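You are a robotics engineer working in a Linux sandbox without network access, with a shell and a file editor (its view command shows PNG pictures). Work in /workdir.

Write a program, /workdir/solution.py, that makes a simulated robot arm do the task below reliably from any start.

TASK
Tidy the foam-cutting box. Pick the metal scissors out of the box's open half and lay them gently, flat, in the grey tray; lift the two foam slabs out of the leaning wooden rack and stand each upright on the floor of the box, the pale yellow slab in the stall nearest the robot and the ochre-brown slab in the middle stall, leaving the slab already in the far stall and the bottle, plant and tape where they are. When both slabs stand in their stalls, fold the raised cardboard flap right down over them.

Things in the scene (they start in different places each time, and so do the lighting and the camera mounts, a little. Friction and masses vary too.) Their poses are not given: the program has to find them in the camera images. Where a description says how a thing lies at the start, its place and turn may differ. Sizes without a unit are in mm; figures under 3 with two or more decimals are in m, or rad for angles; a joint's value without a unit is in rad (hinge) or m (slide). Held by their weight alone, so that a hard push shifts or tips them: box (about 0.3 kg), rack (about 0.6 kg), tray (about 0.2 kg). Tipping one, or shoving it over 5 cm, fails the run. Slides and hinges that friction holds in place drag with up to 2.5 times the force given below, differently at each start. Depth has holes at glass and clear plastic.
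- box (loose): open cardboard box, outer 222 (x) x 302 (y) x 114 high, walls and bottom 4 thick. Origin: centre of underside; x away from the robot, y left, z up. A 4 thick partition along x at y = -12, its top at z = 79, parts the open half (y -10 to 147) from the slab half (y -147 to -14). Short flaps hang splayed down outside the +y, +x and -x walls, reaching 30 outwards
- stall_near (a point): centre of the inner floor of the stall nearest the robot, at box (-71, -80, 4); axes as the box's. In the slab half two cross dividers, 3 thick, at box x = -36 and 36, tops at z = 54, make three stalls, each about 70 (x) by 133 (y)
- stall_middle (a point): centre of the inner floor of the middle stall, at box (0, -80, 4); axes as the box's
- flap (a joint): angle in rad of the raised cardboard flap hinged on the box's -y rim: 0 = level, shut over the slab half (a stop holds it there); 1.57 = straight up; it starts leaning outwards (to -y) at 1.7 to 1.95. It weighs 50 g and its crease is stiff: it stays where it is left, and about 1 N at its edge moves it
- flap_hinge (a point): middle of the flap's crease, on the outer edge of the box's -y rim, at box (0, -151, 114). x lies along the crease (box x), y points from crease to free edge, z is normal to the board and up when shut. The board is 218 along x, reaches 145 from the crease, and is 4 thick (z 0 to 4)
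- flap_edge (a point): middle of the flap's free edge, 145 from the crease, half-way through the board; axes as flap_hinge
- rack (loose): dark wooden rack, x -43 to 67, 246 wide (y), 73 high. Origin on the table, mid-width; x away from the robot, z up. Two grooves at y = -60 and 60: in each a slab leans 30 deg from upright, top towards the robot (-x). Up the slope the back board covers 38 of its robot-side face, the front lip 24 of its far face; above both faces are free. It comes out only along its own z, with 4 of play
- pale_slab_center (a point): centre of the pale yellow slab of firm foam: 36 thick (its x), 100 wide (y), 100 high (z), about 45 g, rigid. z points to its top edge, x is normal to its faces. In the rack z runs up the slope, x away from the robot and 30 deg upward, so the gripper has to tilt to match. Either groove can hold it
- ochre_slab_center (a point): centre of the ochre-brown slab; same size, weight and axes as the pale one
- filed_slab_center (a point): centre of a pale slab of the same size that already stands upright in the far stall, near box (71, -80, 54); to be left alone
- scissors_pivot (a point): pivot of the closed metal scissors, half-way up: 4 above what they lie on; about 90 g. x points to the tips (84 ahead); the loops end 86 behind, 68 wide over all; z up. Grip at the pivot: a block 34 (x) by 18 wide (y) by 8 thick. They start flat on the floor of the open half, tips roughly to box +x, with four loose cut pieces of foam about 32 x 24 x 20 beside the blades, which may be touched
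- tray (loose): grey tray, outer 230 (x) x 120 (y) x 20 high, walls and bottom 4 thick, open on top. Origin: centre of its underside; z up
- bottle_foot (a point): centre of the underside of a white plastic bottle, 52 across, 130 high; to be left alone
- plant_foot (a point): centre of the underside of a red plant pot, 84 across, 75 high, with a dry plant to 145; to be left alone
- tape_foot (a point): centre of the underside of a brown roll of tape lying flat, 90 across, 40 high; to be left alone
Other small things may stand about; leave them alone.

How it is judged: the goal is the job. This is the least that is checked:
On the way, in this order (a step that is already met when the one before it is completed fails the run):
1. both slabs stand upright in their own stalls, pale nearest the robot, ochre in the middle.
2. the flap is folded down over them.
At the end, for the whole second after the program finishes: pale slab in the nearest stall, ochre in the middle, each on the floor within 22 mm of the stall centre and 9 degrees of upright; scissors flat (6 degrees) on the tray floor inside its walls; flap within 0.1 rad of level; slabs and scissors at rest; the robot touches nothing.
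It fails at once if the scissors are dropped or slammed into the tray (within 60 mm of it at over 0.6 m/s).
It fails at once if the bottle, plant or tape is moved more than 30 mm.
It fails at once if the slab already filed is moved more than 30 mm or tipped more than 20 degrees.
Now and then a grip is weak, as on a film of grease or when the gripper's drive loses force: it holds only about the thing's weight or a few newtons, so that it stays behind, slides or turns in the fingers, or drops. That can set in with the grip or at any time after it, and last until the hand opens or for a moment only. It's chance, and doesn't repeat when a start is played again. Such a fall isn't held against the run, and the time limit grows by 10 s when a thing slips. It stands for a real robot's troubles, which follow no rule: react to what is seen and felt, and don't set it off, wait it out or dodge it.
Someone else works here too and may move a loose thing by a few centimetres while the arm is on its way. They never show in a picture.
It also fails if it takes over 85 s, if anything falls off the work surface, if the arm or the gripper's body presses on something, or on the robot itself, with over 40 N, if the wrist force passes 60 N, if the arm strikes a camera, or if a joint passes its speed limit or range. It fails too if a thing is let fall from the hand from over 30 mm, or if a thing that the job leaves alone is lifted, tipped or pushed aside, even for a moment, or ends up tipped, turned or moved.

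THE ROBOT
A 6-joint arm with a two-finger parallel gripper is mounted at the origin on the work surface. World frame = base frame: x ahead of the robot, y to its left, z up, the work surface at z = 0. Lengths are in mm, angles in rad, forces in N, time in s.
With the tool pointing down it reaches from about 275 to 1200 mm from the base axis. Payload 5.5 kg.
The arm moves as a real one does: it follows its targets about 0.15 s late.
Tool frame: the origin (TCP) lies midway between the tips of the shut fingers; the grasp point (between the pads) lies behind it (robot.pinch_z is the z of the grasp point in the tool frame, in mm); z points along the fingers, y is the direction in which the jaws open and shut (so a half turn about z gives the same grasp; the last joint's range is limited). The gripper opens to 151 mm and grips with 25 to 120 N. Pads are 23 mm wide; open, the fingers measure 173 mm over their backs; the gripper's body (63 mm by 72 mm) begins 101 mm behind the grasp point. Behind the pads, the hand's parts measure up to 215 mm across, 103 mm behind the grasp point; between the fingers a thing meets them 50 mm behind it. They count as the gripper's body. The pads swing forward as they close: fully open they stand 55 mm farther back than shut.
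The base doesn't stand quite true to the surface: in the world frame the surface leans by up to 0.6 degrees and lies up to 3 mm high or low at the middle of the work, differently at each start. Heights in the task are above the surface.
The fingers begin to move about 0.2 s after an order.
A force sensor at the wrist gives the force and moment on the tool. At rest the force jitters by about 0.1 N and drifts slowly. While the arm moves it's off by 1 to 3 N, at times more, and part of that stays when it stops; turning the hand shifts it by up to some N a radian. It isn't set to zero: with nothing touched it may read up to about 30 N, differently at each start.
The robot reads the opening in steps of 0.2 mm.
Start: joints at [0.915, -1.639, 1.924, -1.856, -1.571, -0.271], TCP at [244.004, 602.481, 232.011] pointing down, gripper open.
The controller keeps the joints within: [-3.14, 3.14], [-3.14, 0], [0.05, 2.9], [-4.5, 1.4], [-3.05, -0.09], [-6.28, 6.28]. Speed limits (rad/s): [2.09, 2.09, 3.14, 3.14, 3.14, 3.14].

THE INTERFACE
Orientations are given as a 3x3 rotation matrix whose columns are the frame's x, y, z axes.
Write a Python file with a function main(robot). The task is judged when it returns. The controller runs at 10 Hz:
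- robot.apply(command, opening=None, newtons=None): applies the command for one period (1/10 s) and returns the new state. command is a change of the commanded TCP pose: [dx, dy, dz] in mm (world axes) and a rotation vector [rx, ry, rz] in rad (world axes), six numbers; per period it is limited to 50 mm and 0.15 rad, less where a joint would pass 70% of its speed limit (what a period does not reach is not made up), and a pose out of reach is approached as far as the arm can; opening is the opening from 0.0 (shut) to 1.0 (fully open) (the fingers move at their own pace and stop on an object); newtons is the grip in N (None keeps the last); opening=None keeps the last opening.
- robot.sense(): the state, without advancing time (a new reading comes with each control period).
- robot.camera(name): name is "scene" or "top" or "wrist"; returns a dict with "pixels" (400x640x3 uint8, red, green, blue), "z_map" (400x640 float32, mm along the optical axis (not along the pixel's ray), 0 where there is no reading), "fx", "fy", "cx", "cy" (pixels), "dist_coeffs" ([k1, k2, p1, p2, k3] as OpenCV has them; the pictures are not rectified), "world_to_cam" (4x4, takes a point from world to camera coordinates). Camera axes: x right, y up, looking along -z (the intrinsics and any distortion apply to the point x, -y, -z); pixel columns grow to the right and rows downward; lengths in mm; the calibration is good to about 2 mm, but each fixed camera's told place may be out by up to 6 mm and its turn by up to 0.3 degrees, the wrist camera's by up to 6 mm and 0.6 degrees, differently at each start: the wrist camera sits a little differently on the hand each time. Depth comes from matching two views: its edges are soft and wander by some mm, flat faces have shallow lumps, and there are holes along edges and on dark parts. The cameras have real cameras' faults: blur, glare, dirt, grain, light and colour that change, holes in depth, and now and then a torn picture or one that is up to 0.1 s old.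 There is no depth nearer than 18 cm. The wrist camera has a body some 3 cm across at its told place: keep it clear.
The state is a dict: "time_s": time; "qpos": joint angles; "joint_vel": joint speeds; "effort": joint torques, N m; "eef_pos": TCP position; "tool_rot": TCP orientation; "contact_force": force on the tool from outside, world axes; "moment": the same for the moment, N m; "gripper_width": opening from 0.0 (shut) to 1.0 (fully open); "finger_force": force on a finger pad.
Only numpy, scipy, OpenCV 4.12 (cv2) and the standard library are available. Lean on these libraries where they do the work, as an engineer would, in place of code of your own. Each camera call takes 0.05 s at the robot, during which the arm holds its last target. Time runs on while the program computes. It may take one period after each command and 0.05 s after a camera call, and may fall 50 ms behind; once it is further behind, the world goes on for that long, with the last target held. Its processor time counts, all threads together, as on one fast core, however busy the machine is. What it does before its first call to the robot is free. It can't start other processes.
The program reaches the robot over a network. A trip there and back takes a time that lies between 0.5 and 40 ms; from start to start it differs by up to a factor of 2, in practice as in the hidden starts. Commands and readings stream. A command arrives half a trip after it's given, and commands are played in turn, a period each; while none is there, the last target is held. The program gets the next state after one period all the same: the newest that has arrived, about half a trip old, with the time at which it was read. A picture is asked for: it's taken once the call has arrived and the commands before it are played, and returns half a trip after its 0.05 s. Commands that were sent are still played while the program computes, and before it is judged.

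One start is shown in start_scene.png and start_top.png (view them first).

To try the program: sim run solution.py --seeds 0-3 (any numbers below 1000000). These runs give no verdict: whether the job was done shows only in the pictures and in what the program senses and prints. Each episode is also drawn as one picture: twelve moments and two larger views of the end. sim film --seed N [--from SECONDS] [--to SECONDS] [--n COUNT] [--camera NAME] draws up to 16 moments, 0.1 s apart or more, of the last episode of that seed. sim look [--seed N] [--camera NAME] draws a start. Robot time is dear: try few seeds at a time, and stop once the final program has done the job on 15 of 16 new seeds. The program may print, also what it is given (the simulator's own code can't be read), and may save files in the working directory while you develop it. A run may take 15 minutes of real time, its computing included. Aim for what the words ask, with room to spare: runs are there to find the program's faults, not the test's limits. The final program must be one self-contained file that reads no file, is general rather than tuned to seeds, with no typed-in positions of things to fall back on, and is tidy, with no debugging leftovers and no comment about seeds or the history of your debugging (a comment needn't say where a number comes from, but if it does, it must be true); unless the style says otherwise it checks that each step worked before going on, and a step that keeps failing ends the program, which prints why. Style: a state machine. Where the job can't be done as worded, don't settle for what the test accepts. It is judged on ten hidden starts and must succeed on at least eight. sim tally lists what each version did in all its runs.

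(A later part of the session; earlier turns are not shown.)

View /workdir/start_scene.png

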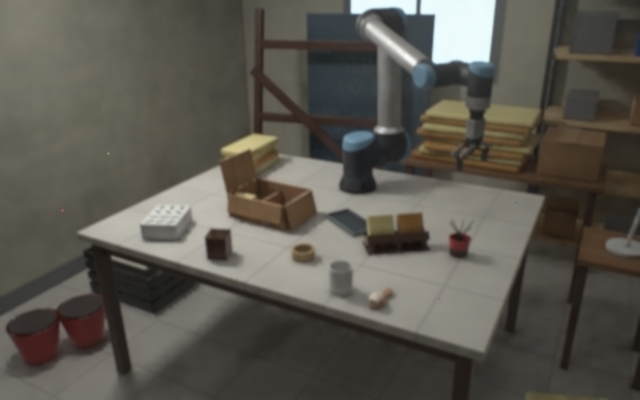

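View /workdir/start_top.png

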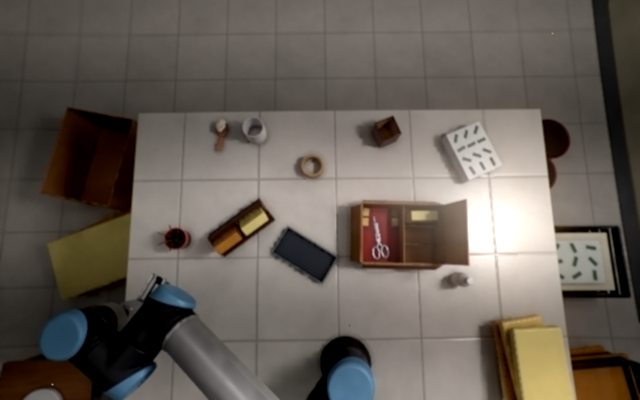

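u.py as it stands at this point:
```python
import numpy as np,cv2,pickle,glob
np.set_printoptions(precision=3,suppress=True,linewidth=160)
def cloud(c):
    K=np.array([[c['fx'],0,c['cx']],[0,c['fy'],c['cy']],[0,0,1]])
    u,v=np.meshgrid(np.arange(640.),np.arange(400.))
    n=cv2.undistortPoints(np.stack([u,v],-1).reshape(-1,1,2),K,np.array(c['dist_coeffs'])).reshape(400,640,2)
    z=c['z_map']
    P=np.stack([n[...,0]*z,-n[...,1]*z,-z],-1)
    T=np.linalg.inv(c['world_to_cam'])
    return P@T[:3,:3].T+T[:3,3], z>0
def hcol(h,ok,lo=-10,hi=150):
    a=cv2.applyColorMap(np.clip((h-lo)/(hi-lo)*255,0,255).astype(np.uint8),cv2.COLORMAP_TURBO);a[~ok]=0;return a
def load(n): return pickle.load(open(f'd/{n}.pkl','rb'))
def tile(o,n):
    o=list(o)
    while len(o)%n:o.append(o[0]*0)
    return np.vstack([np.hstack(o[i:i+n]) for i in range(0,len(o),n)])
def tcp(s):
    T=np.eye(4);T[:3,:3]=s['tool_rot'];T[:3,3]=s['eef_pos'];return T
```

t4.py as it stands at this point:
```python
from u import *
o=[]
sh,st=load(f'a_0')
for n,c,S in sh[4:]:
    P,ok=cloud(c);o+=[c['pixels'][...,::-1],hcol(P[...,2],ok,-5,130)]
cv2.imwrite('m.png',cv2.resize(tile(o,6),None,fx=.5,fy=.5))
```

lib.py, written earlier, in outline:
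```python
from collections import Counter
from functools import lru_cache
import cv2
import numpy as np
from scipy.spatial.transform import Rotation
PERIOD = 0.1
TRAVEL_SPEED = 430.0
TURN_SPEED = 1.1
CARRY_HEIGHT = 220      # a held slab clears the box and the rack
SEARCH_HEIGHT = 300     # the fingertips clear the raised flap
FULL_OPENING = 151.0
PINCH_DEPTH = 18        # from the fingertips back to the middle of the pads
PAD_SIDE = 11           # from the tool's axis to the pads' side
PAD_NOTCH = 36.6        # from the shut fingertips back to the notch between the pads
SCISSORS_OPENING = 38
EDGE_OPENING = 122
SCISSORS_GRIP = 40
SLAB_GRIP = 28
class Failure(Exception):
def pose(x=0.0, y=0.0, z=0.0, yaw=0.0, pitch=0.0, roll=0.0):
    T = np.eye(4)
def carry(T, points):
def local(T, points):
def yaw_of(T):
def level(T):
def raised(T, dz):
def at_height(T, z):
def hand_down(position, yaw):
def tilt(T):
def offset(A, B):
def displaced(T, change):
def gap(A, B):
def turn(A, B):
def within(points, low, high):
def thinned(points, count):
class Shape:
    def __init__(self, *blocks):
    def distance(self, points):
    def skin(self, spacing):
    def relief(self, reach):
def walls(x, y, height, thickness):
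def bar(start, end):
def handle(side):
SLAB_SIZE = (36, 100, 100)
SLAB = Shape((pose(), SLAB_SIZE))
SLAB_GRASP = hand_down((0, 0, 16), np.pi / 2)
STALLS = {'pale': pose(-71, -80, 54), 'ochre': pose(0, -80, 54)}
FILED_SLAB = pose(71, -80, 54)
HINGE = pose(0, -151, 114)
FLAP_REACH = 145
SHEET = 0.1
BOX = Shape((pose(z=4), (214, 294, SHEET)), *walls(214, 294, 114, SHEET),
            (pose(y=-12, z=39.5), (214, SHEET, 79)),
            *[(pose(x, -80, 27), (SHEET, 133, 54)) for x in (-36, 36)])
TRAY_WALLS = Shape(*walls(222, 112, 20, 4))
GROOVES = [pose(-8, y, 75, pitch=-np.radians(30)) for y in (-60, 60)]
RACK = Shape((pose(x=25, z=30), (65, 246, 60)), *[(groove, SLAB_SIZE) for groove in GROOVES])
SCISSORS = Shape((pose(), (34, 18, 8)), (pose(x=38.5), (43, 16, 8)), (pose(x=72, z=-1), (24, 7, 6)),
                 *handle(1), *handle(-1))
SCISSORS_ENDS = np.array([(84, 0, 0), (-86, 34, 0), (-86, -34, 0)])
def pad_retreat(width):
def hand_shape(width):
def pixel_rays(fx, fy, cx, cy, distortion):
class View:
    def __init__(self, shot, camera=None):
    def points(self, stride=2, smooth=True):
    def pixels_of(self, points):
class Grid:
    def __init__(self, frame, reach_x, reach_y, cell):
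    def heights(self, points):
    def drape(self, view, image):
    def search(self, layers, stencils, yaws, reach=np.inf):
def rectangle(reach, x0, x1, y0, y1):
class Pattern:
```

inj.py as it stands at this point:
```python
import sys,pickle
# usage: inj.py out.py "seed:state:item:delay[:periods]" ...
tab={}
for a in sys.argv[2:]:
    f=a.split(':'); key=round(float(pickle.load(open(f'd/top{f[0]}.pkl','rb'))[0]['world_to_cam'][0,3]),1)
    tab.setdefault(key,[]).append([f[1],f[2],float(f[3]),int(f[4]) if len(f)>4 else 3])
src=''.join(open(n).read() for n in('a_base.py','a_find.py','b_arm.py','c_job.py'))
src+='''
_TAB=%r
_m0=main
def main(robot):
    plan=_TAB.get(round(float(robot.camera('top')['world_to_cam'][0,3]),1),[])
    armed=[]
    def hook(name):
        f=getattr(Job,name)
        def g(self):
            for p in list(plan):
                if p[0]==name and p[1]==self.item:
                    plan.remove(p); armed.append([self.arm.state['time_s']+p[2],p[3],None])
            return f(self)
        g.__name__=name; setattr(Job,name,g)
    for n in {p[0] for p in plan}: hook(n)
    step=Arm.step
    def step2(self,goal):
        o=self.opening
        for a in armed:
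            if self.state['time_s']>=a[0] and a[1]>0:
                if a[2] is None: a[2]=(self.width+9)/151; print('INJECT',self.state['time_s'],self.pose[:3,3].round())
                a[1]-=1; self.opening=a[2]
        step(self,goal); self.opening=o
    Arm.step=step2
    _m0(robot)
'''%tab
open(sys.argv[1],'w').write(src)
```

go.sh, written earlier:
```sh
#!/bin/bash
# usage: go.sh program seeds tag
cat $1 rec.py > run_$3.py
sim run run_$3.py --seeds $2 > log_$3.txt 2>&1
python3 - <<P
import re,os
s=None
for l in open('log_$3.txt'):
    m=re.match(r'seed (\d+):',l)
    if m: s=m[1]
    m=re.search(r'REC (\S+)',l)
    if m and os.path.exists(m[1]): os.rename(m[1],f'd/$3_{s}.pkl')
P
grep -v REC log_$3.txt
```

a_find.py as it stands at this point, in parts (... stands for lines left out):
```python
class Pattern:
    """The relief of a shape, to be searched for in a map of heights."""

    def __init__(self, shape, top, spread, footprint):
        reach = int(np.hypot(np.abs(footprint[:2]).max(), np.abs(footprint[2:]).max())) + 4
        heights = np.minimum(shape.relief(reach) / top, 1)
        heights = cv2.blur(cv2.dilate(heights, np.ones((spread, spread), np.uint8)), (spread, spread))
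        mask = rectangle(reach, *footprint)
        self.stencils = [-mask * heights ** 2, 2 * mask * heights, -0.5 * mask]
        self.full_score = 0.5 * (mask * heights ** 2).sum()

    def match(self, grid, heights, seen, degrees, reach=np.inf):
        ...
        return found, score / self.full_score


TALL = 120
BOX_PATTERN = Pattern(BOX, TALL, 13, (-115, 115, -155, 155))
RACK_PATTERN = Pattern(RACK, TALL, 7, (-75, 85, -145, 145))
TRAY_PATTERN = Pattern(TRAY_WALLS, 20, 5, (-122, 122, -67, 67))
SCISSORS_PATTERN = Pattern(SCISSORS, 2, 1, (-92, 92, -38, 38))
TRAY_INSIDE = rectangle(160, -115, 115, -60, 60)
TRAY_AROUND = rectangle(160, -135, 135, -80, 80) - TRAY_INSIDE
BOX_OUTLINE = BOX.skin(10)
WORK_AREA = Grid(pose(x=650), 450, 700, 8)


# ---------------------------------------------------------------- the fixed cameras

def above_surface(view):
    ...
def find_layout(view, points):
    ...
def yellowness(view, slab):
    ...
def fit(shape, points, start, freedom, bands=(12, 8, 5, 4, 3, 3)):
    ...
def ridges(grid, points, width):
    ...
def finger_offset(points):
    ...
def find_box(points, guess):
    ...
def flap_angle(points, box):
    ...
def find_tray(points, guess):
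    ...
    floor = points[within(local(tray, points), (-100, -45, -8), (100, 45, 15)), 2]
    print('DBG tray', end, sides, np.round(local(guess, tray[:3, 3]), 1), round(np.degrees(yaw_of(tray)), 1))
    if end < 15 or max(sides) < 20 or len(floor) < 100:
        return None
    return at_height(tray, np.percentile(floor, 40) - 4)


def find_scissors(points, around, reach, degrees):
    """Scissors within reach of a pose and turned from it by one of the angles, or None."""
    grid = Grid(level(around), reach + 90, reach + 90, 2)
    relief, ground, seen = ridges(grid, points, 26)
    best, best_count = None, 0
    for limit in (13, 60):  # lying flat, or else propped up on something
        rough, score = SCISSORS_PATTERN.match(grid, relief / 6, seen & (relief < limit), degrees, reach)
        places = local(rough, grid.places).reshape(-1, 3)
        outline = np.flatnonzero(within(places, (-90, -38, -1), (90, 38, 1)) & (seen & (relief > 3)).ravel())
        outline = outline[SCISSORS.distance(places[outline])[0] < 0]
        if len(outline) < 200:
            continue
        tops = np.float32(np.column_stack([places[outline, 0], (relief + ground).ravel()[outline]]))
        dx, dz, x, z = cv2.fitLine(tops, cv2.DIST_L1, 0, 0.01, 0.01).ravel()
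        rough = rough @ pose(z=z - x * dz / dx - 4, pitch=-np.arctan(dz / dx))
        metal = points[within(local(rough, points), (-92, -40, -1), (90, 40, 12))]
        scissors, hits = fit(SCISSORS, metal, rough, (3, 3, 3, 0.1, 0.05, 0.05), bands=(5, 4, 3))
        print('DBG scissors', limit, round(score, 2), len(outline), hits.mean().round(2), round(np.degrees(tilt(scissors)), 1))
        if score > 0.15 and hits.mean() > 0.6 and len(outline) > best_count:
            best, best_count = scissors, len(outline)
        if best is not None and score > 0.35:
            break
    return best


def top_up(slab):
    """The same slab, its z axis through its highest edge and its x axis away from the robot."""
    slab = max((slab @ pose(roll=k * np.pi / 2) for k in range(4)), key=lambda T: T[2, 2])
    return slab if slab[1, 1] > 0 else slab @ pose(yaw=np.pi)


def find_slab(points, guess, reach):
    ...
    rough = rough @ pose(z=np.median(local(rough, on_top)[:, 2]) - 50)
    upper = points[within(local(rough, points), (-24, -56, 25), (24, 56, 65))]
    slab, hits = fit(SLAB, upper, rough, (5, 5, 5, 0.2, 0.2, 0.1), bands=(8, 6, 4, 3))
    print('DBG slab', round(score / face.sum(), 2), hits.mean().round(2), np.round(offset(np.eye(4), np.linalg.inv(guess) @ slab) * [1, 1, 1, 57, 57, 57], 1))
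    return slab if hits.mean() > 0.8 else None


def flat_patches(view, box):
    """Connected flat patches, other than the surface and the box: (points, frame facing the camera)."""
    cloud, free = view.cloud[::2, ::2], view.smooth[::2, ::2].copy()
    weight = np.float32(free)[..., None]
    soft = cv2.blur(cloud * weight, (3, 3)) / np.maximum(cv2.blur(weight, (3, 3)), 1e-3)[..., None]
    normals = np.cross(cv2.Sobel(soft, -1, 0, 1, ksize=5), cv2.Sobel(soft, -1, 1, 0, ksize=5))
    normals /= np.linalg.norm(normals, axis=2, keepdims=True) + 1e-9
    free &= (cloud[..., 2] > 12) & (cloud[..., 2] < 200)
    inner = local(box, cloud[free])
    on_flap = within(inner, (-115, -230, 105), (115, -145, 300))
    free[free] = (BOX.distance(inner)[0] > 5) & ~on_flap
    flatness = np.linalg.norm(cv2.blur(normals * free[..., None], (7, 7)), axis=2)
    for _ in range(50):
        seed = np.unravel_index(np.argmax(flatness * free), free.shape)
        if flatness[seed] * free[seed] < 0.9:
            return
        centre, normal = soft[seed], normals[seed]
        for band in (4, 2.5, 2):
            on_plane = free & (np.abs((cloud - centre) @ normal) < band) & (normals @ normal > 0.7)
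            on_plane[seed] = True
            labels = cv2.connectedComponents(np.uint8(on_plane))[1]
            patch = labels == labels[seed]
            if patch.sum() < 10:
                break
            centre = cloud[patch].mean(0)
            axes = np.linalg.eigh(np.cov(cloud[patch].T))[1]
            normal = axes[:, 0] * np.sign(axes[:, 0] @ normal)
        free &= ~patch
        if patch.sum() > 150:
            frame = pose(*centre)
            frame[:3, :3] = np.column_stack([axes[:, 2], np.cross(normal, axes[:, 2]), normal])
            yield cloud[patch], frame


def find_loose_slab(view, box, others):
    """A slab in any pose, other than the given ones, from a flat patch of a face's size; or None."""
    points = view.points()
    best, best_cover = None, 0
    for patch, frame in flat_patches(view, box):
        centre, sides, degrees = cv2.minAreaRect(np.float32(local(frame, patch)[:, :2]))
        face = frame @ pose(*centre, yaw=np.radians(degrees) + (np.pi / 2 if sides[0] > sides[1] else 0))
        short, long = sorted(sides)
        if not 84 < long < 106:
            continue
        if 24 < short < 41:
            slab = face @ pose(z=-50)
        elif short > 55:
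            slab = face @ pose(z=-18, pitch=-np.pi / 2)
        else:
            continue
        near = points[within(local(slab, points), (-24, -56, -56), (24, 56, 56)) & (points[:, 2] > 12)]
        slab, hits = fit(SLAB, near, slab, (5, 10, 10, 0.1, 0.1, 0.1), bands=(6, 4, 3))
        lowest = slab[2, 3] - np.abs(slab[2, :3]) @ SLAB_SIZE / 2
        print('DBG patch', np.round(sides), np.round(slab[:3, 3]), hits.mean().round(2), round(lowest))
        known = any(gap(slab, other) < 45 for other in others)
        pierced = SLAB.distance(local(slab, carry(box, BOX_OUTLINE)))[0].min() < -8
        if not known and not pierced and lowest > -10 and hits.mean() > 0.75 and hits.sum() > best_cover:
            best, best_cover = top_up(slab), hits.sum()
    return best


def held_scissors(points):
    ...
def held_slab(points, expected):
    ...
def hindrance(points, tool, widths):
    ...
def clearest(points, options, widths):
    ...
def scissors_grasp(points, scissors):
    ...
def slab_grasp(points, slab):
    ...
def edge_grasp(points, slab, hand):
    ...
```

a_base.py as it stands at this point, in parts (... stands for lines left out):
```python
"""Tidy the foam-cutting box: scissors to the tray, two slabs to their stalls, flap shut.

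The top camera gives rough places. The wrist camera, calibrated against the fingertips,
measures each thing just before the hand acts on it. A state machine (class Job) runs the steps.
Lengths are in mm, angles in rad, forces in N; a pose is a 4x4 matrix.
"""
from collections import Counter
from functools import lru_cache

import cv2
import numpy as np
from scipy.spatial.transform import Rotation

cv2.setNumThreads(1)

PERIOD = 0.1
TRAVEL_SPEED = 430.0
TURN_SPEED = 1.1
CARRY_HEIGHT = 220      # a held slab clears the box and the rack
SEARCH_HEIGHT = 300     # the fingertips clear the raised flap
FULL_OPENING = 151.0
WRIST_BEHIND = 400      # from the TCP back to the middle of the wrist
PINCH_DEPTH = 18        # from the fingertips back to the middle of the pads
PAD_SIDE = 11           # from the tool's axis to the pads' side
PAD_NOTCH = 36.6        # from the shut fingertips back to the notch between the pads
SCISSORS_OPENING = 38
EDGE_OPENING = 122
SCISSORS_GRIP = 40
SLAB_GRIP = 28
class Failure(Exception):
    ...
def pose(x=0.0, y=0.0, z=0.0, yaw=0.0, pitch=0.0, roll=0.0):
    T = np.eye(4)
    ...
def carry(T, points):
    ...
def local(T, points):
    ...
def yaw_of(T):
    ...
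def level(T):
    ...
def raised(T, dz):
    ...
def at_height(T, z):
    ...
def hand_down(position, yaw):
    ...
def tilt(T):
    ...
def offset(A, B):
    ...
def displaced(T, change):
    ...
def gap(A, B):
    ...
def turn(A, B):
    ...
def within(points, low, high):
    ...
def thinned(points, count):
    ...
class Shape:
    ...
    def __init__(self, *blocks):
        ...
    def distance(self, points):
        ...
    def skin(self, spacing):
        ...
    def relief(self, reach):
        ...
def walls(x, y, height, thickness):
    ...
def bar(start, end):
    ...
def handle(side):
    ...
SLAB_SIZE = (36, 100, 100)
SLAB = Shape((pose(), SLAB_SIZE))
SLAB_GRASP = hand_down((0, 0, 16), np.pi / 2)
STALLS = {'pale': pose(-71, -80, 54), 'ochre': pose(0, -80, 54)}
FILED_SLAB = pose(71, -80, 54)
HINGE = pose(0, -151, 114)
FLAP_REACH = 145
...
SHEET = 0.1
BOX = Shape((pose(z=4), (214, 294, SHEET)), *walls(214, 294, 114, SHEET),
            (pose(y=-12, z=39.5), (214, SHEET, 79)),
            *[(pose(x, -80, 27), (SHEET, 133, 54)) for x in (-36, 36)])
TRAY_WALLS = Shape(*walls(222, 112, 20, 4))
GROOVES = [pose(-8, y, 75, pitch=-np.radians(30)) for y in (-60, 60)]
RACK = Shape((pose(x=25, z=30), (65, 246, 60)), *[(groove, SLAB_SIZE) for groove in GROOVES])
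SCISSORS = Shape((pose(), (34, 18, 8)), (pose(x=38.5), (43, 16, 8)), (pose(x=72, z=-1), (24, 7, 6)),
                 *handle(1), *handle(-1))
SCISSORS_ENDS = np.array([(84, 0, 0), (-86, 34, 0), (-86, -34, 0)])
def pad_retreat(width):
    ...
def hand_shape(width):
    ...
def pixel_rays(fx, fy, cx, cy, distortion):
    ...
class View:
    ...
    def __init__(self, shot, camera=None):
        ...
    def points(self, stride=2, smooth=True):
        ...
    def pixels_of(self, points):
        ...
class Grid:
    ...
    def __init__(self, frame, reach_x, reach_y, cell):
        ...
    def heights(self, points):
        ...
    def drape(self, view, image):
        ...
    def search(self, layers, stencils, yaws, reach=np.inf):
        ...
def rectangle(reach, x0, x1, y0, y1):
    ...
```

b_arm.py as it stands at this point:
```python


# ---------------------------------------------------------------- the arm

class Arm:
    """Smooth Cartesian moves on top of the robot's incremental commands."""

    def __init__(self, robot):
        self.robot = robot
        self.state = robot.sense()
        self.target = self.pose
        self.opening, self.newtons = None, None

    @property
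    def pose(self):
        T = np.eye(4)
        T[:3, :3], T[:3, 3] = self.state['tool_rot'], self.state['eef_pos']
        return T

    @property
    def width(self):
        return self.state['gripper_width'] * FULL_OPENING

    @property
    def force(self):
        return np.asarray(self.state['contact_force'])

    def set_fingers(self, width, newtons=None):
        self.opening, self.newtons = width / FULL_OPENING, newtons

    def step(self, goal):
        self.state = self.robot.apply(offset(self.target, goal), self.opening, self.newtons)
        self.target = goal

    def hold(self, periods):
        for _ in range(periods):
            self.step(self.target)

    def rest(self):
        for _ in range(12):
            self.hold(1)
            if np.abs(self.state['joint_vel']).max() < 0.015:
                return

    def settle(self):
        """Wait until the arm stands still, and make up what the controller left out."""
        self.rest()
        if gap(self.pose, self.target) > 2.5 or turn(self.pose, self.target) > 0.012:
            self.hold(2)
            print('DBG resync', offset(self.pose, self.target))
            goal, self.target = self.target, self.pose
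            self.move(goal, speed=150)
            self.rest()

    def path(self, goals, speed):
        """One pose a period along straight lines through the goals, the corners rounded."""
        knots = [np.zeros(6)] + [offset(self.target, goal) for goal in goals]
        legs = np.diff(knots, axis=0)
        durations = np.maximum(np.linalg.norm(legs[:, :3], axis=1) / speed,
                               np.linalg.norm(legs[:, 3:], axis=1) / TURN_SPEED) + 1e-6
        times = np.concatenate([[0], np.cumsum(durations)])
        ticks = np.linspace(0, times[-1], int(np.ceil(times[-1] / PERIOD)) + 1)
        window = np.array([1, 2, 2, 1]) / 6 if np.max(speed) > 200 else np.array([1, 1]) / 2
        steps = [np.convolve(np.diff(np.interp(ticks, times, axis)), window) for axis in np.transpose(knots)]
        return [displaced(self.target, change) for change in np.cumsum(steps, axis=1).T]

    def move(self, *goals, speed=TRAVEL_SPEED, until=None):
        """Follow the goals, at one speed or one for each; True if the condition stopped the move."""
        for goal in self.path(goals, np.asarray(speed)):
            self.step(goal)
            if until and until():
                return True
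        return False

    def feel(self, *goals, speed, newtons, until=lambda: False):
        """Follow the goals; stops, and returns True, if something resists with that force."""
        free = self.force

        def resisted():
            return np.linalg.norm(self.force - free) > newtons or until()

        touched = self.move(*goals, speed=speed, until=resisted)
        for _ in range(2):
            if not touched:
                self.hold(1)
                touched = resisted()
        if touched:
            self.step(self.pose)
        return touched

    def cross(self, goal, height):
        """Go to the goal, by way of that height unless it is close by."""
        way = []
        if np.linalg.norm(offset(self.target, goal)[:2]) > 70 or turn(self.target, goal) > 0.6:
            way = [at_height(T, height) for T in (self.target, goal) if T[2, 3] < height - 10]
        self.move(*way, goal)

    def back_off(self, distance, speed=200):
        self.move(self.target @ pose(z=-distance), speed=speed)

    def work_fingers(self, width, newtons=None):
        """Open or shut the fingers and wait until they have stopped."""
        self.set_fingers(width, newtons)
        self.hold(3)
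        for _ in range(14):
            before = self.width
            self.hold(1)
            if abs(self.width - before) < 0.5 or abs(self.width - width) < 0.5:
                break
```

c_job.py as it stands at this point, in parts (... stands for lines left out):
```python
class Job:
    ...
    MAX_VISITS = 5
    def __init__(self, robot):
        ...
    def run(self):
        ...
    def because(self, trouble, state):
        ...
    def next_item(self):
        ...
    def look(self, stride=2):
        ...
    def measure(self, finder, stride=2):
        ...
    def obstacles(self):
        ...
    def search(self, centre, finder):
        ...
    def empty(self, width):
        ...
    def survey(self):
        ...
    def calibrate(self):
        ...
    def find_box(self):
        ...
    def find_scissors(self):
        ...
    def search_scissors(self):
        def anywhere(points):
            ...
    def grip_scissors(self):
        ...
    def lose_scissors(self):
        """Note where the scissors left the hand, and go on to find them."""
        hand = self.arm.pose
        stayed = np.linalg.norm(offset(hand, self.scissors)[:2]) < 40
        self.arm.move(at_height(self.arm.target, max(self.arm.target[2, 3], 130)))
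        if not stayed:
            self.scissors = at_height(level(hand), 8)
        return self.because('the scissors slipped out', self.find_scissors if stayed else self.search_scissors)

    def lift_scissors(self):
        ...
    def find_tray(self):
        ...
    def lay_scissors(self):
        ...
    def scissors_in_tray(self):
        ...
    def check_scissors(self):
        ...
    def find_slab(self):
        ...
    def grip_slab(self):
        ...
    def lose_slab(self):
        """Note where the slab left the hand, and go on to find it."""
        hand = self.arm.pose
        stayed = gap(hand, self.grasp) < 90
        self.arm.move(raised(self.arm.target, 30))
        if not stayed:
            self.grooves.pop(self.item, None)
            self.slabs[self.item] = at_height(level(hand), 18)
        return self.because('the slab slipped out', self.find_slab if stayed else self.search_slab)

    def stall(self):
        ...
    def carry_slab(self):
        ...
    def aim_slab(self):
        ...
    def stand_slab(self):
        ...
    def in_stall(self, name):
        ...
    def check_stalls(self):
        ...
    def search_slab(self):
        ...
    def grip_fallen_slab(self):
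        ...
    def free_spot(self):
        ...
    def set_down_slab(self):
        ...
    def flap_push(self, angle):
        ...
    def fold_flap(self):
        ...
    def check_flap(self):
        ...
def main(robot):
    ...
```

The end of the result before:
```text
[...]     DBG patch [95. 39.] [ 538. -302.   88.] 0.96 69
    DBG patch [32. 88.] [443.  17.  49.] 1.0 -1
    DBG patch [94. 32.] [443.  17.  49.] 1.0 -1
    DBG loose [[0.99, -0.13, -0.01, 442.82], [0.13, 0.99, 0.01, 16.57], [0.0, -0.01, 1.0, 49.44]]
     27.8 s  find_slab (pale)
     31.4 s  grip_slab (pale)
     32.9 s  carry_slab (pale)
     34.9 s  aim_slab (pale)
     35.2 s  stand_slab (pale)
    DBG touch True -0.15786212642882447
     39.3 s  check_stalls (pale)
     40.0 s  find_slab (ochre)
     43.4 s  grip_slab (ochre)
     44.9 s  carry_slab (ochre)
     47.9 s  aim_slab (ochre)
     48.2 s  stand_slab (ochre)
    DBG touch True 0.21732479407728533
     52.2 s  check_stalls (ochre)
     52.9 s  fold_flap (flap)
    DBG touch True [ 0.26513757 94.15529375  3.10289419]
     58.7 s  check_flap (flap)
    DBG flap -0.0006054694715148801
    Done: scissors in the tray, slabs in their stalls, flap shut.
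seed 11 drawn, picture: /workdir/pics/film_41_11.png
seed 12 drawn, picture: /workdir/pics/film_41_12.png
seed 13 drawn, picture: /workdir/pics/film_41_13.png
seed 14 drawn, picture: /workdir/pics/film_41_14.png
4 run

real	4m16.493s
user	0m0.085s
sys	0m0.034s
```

```bash
cd /workdir; cat > t4.py <<'E'
from u import *
o=[]
for n,ks in (('d_12',(-3,-2)),('d_13',(-6,-5)),('d_14',(10,11))):
  sh,st=load(n)
  for k in ks:
    _,c,S=sh[k];print(n,k,S['time_s'],S['eef_pos'],S['tool_rot'][:,0])
    P,ok=cloud(c);o+=[c['pixels'][...,::-1],hcol(P[...,2],ok,-5,130)]
cv2.imwrite('m.png',cv2.resize(tile(o,4),None,fx=.78,fy=.78))
E
python3 t4.py
```

View /workdir/m.png

```text
d_12 -3 12.3083 [529.295 274.403 299.975] [ 0.888  0.461 -0.   ]
d_12 -2 13.7583 [670.994 347.85  299.874] [ 0.888  0.46  -0.   ]
d_13 -6 9.7917 [607.955 198.195 299.892] [ 0.95   0.311 -0.   ]
d_13 -5 11.15 [656.16  108.343 249.92 ] [ 0.993  0.118 -0.   ]
d_14 10 17.0583 [494.679 329.501 191.912] [-0.642  0.766  0.   ]
d_14 11 18.0167 [512.84  332.482 142.762] [-0.604  0.797 -0.012]
```

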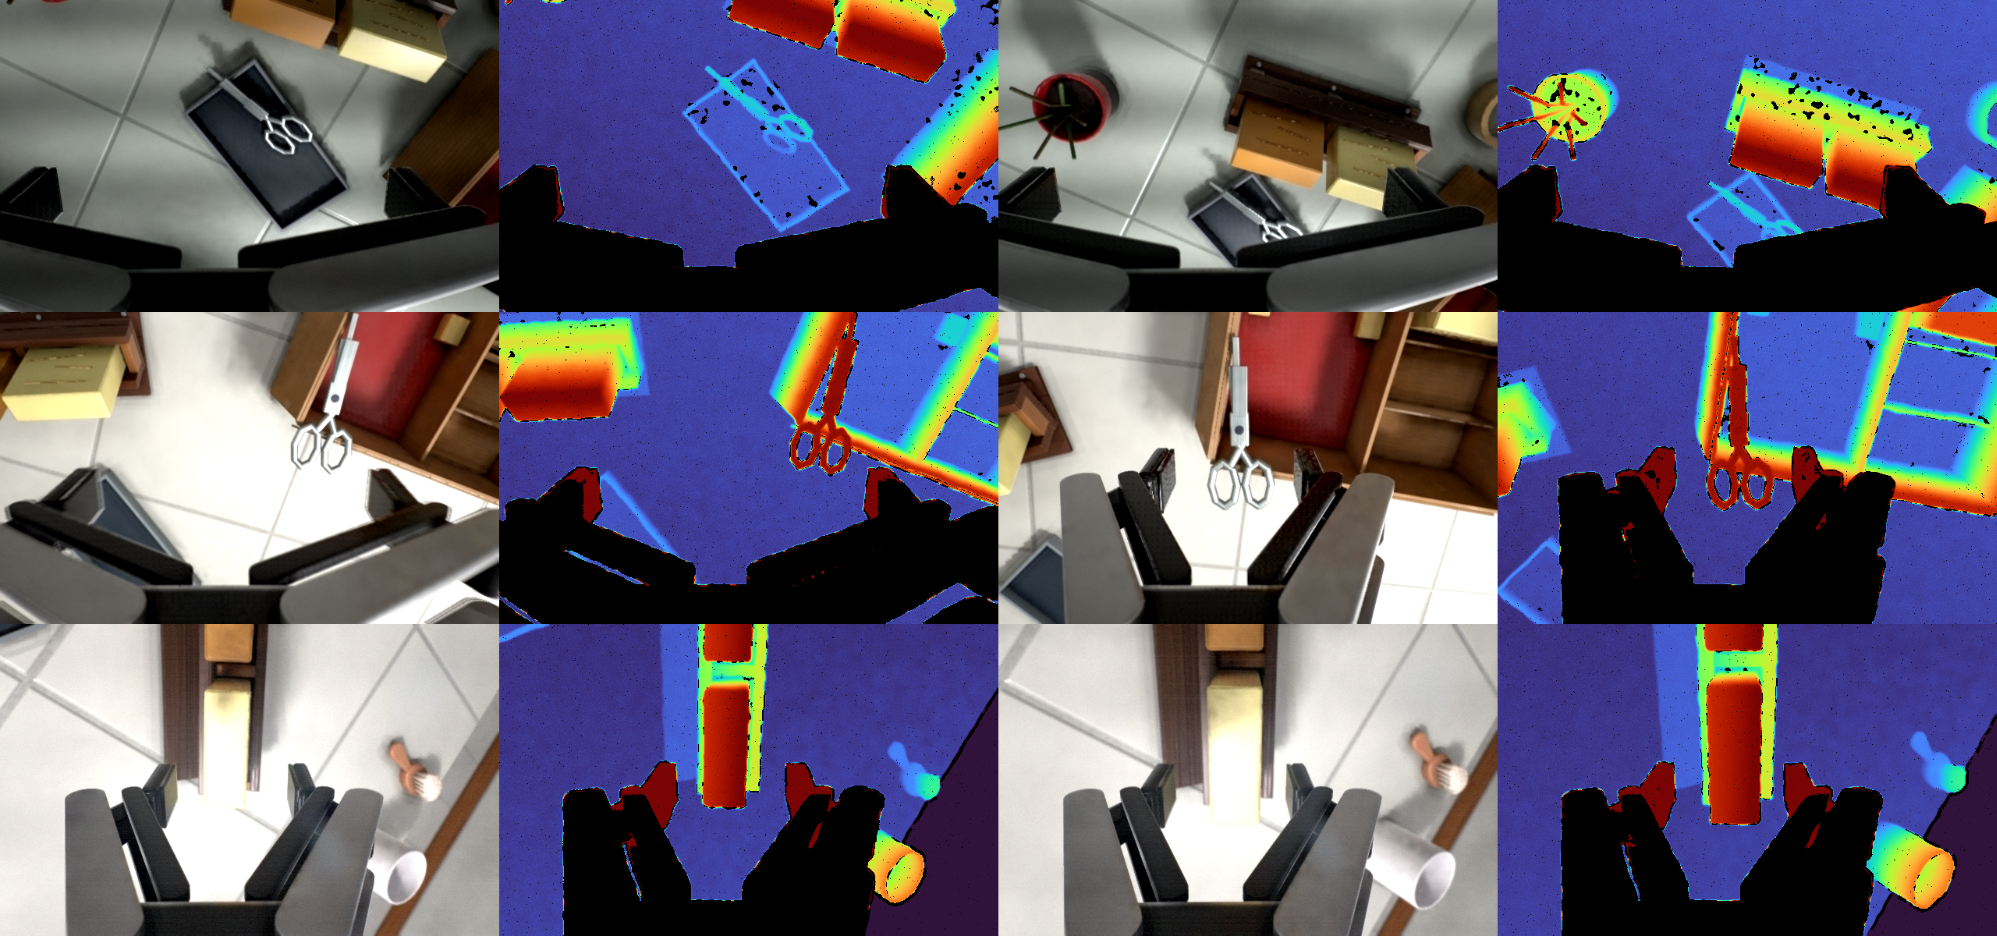

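```bash
cd /workdir; cat > sub.py <<'E'
def sub(f,*pairs):
    s=open(f).read()
    for a,b in pairs:
        assert s.count(a)==1,(f,a,s.count(a))
        s=s.replace(a,b)
    open(f,'w').write(s)
E
python3 - <<'E'
from sub import sub
s=open('a_find.py').read()
a=s.index("def find_scissors");b=s.index("def top_up")
s=s[:a]+'''def fit_scissors(points, rough, outline):
    """Scissors fitted in six degrees of freedom, and how well they and the points cover each other.

    rough is their pose seen from above; outline holds the highest points over that silhouette.
    """
    dx, dz, x, z = cv2.fitLine(np.float32(local(rough, outline)[:, ::2]), cv2.DIST_L1, 0, 0.01, 0.01).ravel()
    scissors = rough @ pose(z=z - x * dz / dx - 4, pitch=-np.arctan(dz / dx))
    for depth in (-3, -1):
        metal = points[within(local(scissors, points), (-92, -40, depth), (90, 40, 12))]
        if len(metal) < 200:
            return None, 0
        scissors, hits = fit(SCISSORS, metal, scissors, (3, 3, 3, 0.1, 0.05, 0.05), bands=(5, 3))
    covered = KDTree(metal).query(carry(scissors, SCISSORS_TOP))[0] < 2.5
    print('DBG scissors', hits.mean().round(2), covered.mean().round(2), round(np.degrees(tilt(scissors)), 1), scissors[:3, 3].round())
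    return scissors, hits.mean() * covered.mean()


def find_scissors(points, around, reach, degrees):
    """Scissors within reach of a pose and turned from it by one of the angles, or None."""
    grid = Grid(level(around), reach + 90, reach + 90, 2)
    relief, ground, seen = ridges(grid, points, 26)
    tops = carry(grid.frame, np.dstack([grid.xy, relief + ground]))
    best, best_quality = None, 0.62
    for limit in (13, 60, 200):  # lying flat, or else propped up on something
        rough = SCISSORS_PATTERN.match(grid, relief / 6, seen & (relief < limit), degrees, reach)[0]
        outline = tops[seen & (relief > 3) & within(local(rough, grid.places), (-90, -38, -1), (90, 38, 1))]
        outline = outline[SCISSORS.distance(local(rough, outline) * (1, 1, 0))[0] < 0]
        if len(outline) > 200:
            scissors, quality = fit_scissors(points, rough, outline)
            if quality > best_quality:
                best, best_quality = scissors, quality
        if best_quality > 0.8:
            break
    return best


'''+s[b:]
open('a_find.py','w').write(s)
sub('a_find.py',
("def __init__(self, shape, top, spread, footprint):","def __init__(self, shape, top, spread, footprint, clutter_cost=0.5):"),
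("-0.5 * mask]","-clutter_cost * mask]"),("0.5 * (mask * heights ** 2).sum()","(1 - clutter_cost) * (mask * heights ** 2).sum()"),
("(-92, 92, -38, 38))","(-92, 92, -38, 38), clutter_cost=0.3)"),
("BOX_OUTLINE =","SCISSORS_TOP = np.array([point for point in SCISSORS.skin(4) if point[2] > 1.5])\nBOX_OUTLINE ="),
('''def flat_patches(view, box):
    """Connected flat patches, other than the surface and the box: (points, frame facing the camera)."""''','''def flat_patches(view, box, slabs):
    """Connected flat patches off the surface, the box and those slabs: (points, frame facing the camera)."""'''),
('''    flatness = np''','''    for slab in slabs:
        free &= ~within(local(slab, cloud), (-30, -64, -60), (30, 64, 58))
    flatness = np'''),
("in flat_patches(view, box):","in flat_patches(view, box, others):"),
)
sub('a_base.py',("from scipy.spatial.transform","from scipy.spatial import KDTree\nfrom scipy.spatial.transform"))
E
cat a_base.py a_find.py > lib.py
cat > t6.py <<'E'
from u import *
from lib import *
import sys
for n in ('d_12','d_13','c_8','d_14'):
  sh,st=load(n);sh=[x for x in sh if x[0]=='wrist']
  _,c,S=sh[1]; mount=np.linalg.inv(tcp(S))@np.linalg.inv(c['world_to_cam'])
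  off=finger_offset(View(c,mount).points(1));mount=pose(*-off)@mount
  for k,(_,c,S) in enumerate(sh):
    if k<3 or (n=='c_8' and k>5) or (n=='d_14' and abs(S['eef_pos'][2]-300)>1): continue
    T=tcp(S);p=View(c,T@mount).points(1);p=p[local(T,p)[:,2]>4]
    print(n,k,S['eef_pos'].round())
    r=find_scissors(p,at_height(T@pose(-60),0),170,range(0,360,6));print('   ->',None if r is None else (r[:3,3].round(),scissors_grasp(p,r) is not None))
E
python3 t6.py
```

```text
d_12 3 [595. -98. 141.]
DBG scissors 0.98 0.94 0.5 [589. -91.  11.]
   -> (array([589., -91.,  11.]), True)
d_12 4 [477. 251. 190.]
DBG scissors 0.61 0.23 32.0 [602. 280. 117.]
DBG scissors 0.59 0.46 29.7 [621. 229. 124.]
DBG scissors 0.62 0.21 31.3 [598. 287. 116.]
   -> None
d_12 5 [529. 274. 300.]
DBG scissors 0.72 0.62 27.9 [631. 185. 125.]
DBG scissors 0.91 0.87 23.0 [494. 234.  23.]
DBG scissors 0.91 0.87 23.0 [494. 234.  23.]
   -> (array([494., 234.,  23.]), True)
d_12 6 [671. 348. 300.]
DBG scissors 0.85 0.56 25.2 [623. 235. 125.]
DBG scissors 0.85 0.56 25.2 [623. 235. 125.]
DBG scissors 0.85 0.56 25.2 [623. 235. 125.]
   -> None
d_12 7 [388. 201. 300.]
DBG scissors 0.94 0.35 20.2 [496. 235.  23.]
DBG scissors 0.94 0.35 20.2 [496. 235.  23.]
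DBG scissors 0.94 0.35 20.2 [496. 235.  23.]
   -> None
d_13 3 [718.  41. 140.]
DBG scissors 0.94 0.96 0.3 [707.  50.   8.]
   -> (array([707.,  50.,   8.]), True)
d_13 4 [608. 198. 300.]
DBG scissors 0.96 0.84 0.6 [641. 109. 120.]
   -> (array([641., 109., 120.]), True)
d_13 5 [656. 108. 250.]
DBG scissors 0.98 0.82 0.5 [640. 109. 119.]
   -> (array([640., 109., 119.]), True)
d_13 6 [656. 108. 250.]
DBG scissors 0.98 0.8 0.6 [639. 108. 119.]
DBG scissors 0.74 0.24 32.0 [722. 126. 110.]
DBG scissors 0.98 0.81 0.6 [639. 108. 119.]
   -> (array([639., 108., 119.]), True)
d_13 7 [701. 116. 300.]
DBG scissors 0.57 0.3 19.3 [699. 124. 104.]
DBG scissors 0.98 0.76 0.5 [640. 108. 118.]
   -> (array([640., 108., 118.]), True)
d_13 8 [858. 142. 300.]
DBG scissors 0.57 0.25 25.0 [655. 122. 111.]
DBG scissors 0.68 0.38 25.3 [674. 121. 112.]
DBG scissors 0.68 0.38 25.3 [674. 121. 112.]
   -> None
d_13 9 [543.  90. 300.]
DBG scissors 0.56 0.37 8.8 [589.  60. 114.]
DBG scissors 0.64 0.45 5.4 [587.  52. 116.]
   -> None
c_8 3 [527.  12. 139.]
DBG scissors 0.97 0.95 0.8 [504.   9.   8.]
   -> (array([504.,   9.,   8.]), True)
c_8 4 [421. 324. 300.]
DBG scissors 0.98 0.9 0.5 [417. 207.   5.]
   -> (array([417., 207.,   5.]), True)
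c_8 5 [432. 208. 135.]
DBG scissors 0.99 0.95 0.7 [414. 209.   4.]
   -> (array([414., 209.,   4.]), True)
d_14 9 [ 495. -246.  300.]
DBG scissors 0.9 0.32 3.6 [474. -81. 111.]
DBG scissors 0.82 0.24 2.3 [ 601. -192.  111.]
   -> None
d_14 10 [ 638. -317.  300.]
DBG scissors 0.56 0.36 16.9 [ 607. -278.  113.]
DBG scissors 0.64 0.32 7.4 [ 610. -280.  113.]
   -> None
d_14 11 [ 353. -175.  300.]
DBG scissors 0.89 0.22 6.0 [451. -81. 110.]
DBG scissors 0.87 0.21 10.9 [ 385. -273.  111.]
   -> None
```

```bash
cd /workdir; python3 - <<'E'
from sub import sub
sub('a_base.py',("import Counter","import Counter, deque"))
sub('b_arm.py',("        self.opening, self.newtons = None, None\n","        self.opening, self.newtons = None, None\n        self.trail = deque([self.pose], maxlen=3)   # the poses of the last periods\n"),
("        self.target = goal\n\n    def hold","        self.target = goal\n        self.trail.append(self.pose)\n\n    def hold"))
sub('c_job.py',("""        hand = self.arm.pose
        stayed = np""","""        hand = self.arm.trail[0]
        stayed = np"""),("""        hand = self.arm.pose
        stayed = gap(hand, self.grasp) < 90""","""        hand = self.arm.trail[0]
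        stayed = gap(hand, self.grasp) < 70"""))
E
python3 inj.py p5.py 12:find_tray:scissors:0.3 12:stand_slab:pale:0.1 13:lift_scissors:scissors:1.2 13:carry_slab:ochre:0.3 15:carry_slab:ochre:2.0 14:carry_slab:pale:1.0; time ./go.sh p5.py 12-15 d | grep -vE "DBG (box|held|survey|lead|off|width|slab|tray)"
```

```text
seed 12: ran (77.47 s, 0.62 s of it while the program computed)
  peaks (forces smoothed over 0.04 s; joint_speed as a share of its limit): {'wrist_N': 18.75, 'joint_speed': 0.45}
  printed:
      0.1 s  survey (scissors)
      0.1 s  calibrate (scissors)
      2.8 s  find_box (scissors)
      2.9 s  find_scissors (scissors)
    DBG scissors 0.98 0.94 0.5 [589. -91.  11.]
      3.8 s  grip_scissors (scissors)
      6.5 s  lift_scissors (scissors)
             the scissors slipped out
      7.5 s  find_scissors (scissors)
    DBG scissors 0.98 0.94 0.6 [590. -90.  11.]
      8.2 s  grip_scissors (scissors)
     10.8 s  lift_scissors (scissors)
     13.4 s  find_tray (scissors)
    INJECT 13.6583 [477. 251. 190.]
             the scissors slipped out
     14.8 s  search_scissors (scissors)
    DBG scissors 0.66 0.62 28.1 [632. 183. 126.]
    DBG scissors 0.93 0.87 23.1 [494. 234.  23.]
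    DBG ends [[148.2, -5.8, 27.7], [-23.5, -8.4, 3.8], [-12.8, -70.2, 30.2]]
     16.4 s  find_scissors (scissors)
    DBG scissors 0.91 0.92 23.0 [494. 232.  24.]
     18.4 s  grip_scissors (scissors)
     21.3 s  lift_scissors (scissors)
             the scissors slipped out
     22.2 s  find_scissors (scissors)
    DBG scissors 0.91 0.91 22.9 [494. 232.  24.]
     23.3 s  grip_scissors (scissors)
     26.2 s  lift_scissors (scissors)
     27.9 s  find_tray (scissors)
     29.4 s  lay_scissors (scissors)
    DBG touch True -0.47805891629146835
     32.4 s  check_scissors (scissors)
    DBG scissors 0.98 0.95 0.8 [445. 188.   8.]
    DBG ends [[84.1, -4.3, 6.9], [-84.2, 37.4, 7.7], [-87.3, -30.5, 8.5]]
     33.4 s  find_slab (pale)
     36.0 s  grip_slab (pale)
     37.4 s  carry_slab (pale)
     39.5 s  aim_slab (pale)
     39.8 s  stand_slab (pale)
    INJECT 40.0 [ 505. -214.  220.]
     41.7 s  check_stalls (pale)
             the pale slab does not stand in its stall
     42.4 s  search_slab (pale)
    DBG patch [95. 94.] [ 507. -236.   56.] 0.97 6
    DBG patch [92. 30.] [ 507. -236.   56.] 0.96 6
    DBG loose [[0.77, 0.08, 0.64, 506.7], [-0.07, 1.0, -0.05, -235.59], [-0.64, -0.0, 0.77, 56.36]]
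    DBG hindered 99
    DBG hindered 99
    DBG hindered 88
    DBG hindered 112
    DBG hindered 88
    DBG hindered 112
     45.2 s  find_slab (pale)
    DBG hindered 129
    DBG hindered 127
    DBG hindered 111
    DBG hindered 144
    DBG hindered 111
    DBG hindered 142
     48.8 s  grip_slab (pale)
     50.3 s  carry_slab (pale)
     52.2 s  aim_slab (pale)
     52.6 s  stand_slab (pale)
    DBG touch True 0.16434683088286306
     56.6 s  check_stalls (pale)
     57.3 s  find_slab (ochre)
     60.2 s  grip_slab (ochre)
     61.7 s  carry_slab (ochre)
     64.1 s  aim_slab (ochre)
     64.4 s  stand_slab (ochre)
    DBG touch True 0.5326900516015058
     68.3 s  check_stalls (ochre)
     69.0 s  fold_flap (flap)
    DBG touch True [ 0.3129455  94.13098532  3.69912974]
     75.1 s  check_flap (flap)
    DBG flap 0.0013407785145789497
    Done: scissors in the tray, slabs in their stalls, flap shut.
seed 13: ran (62.93 s, 0.34 s of it while the program computed)
  peaks (forces smoothed over 0.04 s; joint_speed as a share of its limit): {'wrist_N': 16.95, 'joint_speed': 0.44}; upsets: ['tray was moved 32 mm at 12.7 s']
  printed:
      0.1 s  survey (scissors)
      0.1 s  calibrate (scissors)
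      2.7 s  find_box (scissors)
      2.9 s  find_scissors (scissors)
    DBG scissors 0.94 0.94 0.3 [707.  50.   8.]
      3.7 s  grip_scissors (scissors)
      6.3 s  lift_scissors (scissors)
    INJECT 7.6417 [695.  61. 192.]
             the scissors slipped out
      8.7 s  search_scissors (scissors)
    DBG scissors 0.86 0.95 0.6 [430. 225.   4.]
    DBG ends [[-15.8, -63.6, 3.0], [10.6, -235.0, 4.5], [74.5, -211.6, 4.8]]
     10.0 s  find_scissors (scissors)
    DBG scissors 0.88 0.94 0.4 [429. 229.   6.]
     13.4 s  grip_scissors (scissors)
     16.0 s  lift_scissors (scissors)
     18.4 s  find_tray (scissors)
     20.0 s  lay_scissors (scissors)
    DBG touch True -0.2497574943291312
     22.9 s  check_scissors (scissors)
    DBG scissors 0.99 0.93 0.2 [321. 318.  11.]
    DBG ends [[87.9, -1.3, 7.6], [-81.5, 35.2, 7.3], [-82.6, -32.7, 7.5]]
     23.9 s  find_slab (pale)
     27.8 s  grip_slab (pale)
     29.2 s  carry_slab (pale)
     31.5 s  aim_slab (pale)
     31.8 s  stand_slab (pale)
    DBG touch True -1.2191647080042003
     36.3 s  check_stalls (pale)
     37.0 s  find_slab (ochre)
     40.0 s  grip_slab (ochre)
     41.5 s  carry_slab (ochre)
    INJECT 41.75 [509. 492. 101.]
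             the slab slipped out
     42.9 s  find_slab (ochre)
     44.7 s  grip_slab (ochre)
     46.2 s  carry_slab (ochre)
     48.9 s  aim_slab (ochre)
     49.2 s  stand_slab (ochre)
    DBG touch True -1.5628140551582277
     53.6 s  check_stalls (ochre)
     54.3 s  fold_flap (flap)
    DBG touch True [ 0.34795862 94.13842472  2.00597602]
     60.6 s  check_flap (flap)
    DBG flap -0.009903224087028706
    Done: scissors in the tray, slabs in their stalls, flap shut.
seed 14: ran (66.75 s, 0.18 s of it while the program computed)
  peaks (forces smoothed over 0.04 s; joint_speed as a share of its limit): {'wrist_N': 15.47, 'joint_speed': 0.53}
  printed:
      0.1 s  survey (scissors)
      0.1 s  calibrate (scissors)
      2.7 s  find_box (scissors)
      2.9 s  find_scissors (scissors)
    DBG scissors 0.98 0.96 0.6 [ 490. -164.    9.]
      3.7 s  grip_scissors (scissors)
      6.3 s  lift_scissors (scissors)
      9.2 s  find_tray (scissors)
     10.8 s  lay_scissors (scissors)
    DBG touch True -0.3854262384747402
     13.7 s  check_scissors (scissors)
    DBG scissors 0.98 0.93 0.2 [292. 314.   6.]
    DBG ends [[87.9, -1.0, 7.5], [-81.9, 33.7, 7.1], [-82.2, -34.3, 7.2]]
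     14.7 s  find_slab (pale)
     17.9 s  grip_slab (pale)
     19.3 s  carry_slab (pale)
    INJECT 20.3083 [509. 328. 194.]
             the slab slipped out
     21.4 s  search_slab (pale)
    DBG patch [93. 91.] [506. 123.  18.] 0.99 -1
    DBG patch [98. 27.] [578. 388.  -9.] 0.9 -62
    DBG loose [[0.01, 0.5, 0.86, 506.46], [0.0, 0.86, -0.5, 123.23], [-1.0, 0.01, 0.01, 17.74]]
     23.7 s  grip_fallen_slab (pale)
     27.5 s  set_down_slab (pale)
    DBG touch True 0.30987761093586386 True [[0.35, 0.87, 0.35, 515.07], [0.61, -0.5, 0.61, 135.71], [0.71, -0.0, -0.71, 51.14]]
     33.5 s  find_slab (pale)
     36.8 s  grip_slab (pale)
     38.3 s  carry_slab (pale)
     40.6 s  aim_slab (pale)
     40.9 s  stand_slab (pale)
    DBG touch True 0.10712651727463651
     44.9 s  check_stalls (pale)
     45.6 s  find_slab (ochre)
     49.1 s  grip_slab (ochre)
     50.6 s  carry_slab (ochre)
     53.6 s  aim_slab (ochre)
     53.9 s  stand_slab (ochre)
    DBG touch True 0.26630396833341763
     57.9 s  check_stalls (ochre)
     58.6 s  fold_flap (flap)
    DBG touch True [ 0.15832381 94.22496863  3.37034789]
     64.4 s  check_flap (flap)
    DBG flap -0.0010304356372608306
    Done: scissors in the tray, slabs in their stalls, flap shut.
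seed 15: ran (63.83 s, 0.66 s of it while the program computed)
  peaks (forces smoothed over 0.04 s; joint_speed as a share of its limit): {'wrist_N': 14.85, 'joint_speed': 0.55}
  printed:
      0.1 s  survey (scissors)
      0.1 s  calibrate (scissors)
      2.7 s  find_box (scissors)
      2.9 s  find_scissors (scissors)
    DBG scissors 0.96 0.95 0.5 [ 557. -109.    5.]
      3.8 s  grip_scissors (scissors)
      6.4 s  lift_scissors (scissors)
      9.3 s  find_tray (scissors)
     10.8 s  lay_scissors (scissors)
    DBG touch True -1.2908715032380638
     14.0 s  check_scissors (scissors)
    DBG scissors 0.98 0.93 0.2 [311. 321.   8.]
    DBG ends [[89.8, -0.2, 7.4], [-80.0, 34.5, 7.5], [-80.3, -33.5, 7.3]]
     15.0 s  find_slab (pale)
     17.7 s  grip_slab (pale)
     19.2 s  carry_slab (pale)
     21.4 s  aim_slab (pale)
     21.7 s  stand_slab (pale)
    DBG touch True -1.2921933422980914
     26.2 s  check_stalls (pale)
     26.9 s  find_slab (ochre)
     29.9 s  grip_slab (ochre)
     31.4 s  carry_slab (ochre)
    INJECT 33.375 [508.  -8. 228.]
     34.0 s  aim_slab (ochre)
             the slab slipped out
     34.7 s  search_slab (ochre)
    DBG patch [90. 97.] [548. -87.  51.] 0.98 1
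    DBG patch [29. 96.] [548. -87.  51.] 0.92 1
    DBG patch [90. 31.] [548. -87.  51.] 0.91 1
    DBG loose [[1.0, 0.05, -0.0, 548.2], [-0.05, 1.0, -0.01, -86.9], [0.0, 0.01, 1.0, 51.38]]
     37.3 s  find_slab (ochre)
     40.7 s  grip_slab (ochre)
     42.1 s  carry_slab (ochre)
             the slab slipped out
     43.1 s  find_slab (ochre)
    DBG hindered 37
    DBG hindered 30
    DBG hindered 57
    DBG hindered 42
    DBG hindered 46
    DBG hindered 34
    DBG hindered 37
    DBG hindered 30
    DBG hindered 57
    DBG hindered 42
    DBG hindered 46
    DBG hindered 34
             there is no room to grip the slab
     44.7 s  find_slab (ochre)
    DBG hindered 25
    DBG hindered 20
    DBG hindered 59
    DBG hindered 13
    DBG hindered 48
     46.7 s  grip_slab (ochre)
     48.4 s  carry_slab (ochre)
     50.0 s  aim_slab (ochre)
     50.3 s  stand_slab (ochre)
    DBG touch True -1.2458185709494671
     54.6 s  check_stalls (ochre)
     55.3 s  fold_flap (flap)
    DBG touch True [ 0.31713329 94.09421812  2.85914795]
     61.4 s  check_flap (flap)
    DBG flap -0.0043908417990241935
    Done: scissors in the tray, slabs in their stalls, flap shut.
seed 12 drawn, picture: /workdir/pics/film_45_12.png
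seed 13 drawn, picture: /workdir/pics/film_45_13.png
seed 14 drawn, picture: /workdir/pics/film_45_14.png
seed 15 drawn, picture: /workdir/pics/film_45_15.png
4 run

real	5m35.280s
user	0m0.135s
sys	0m0.074s
```

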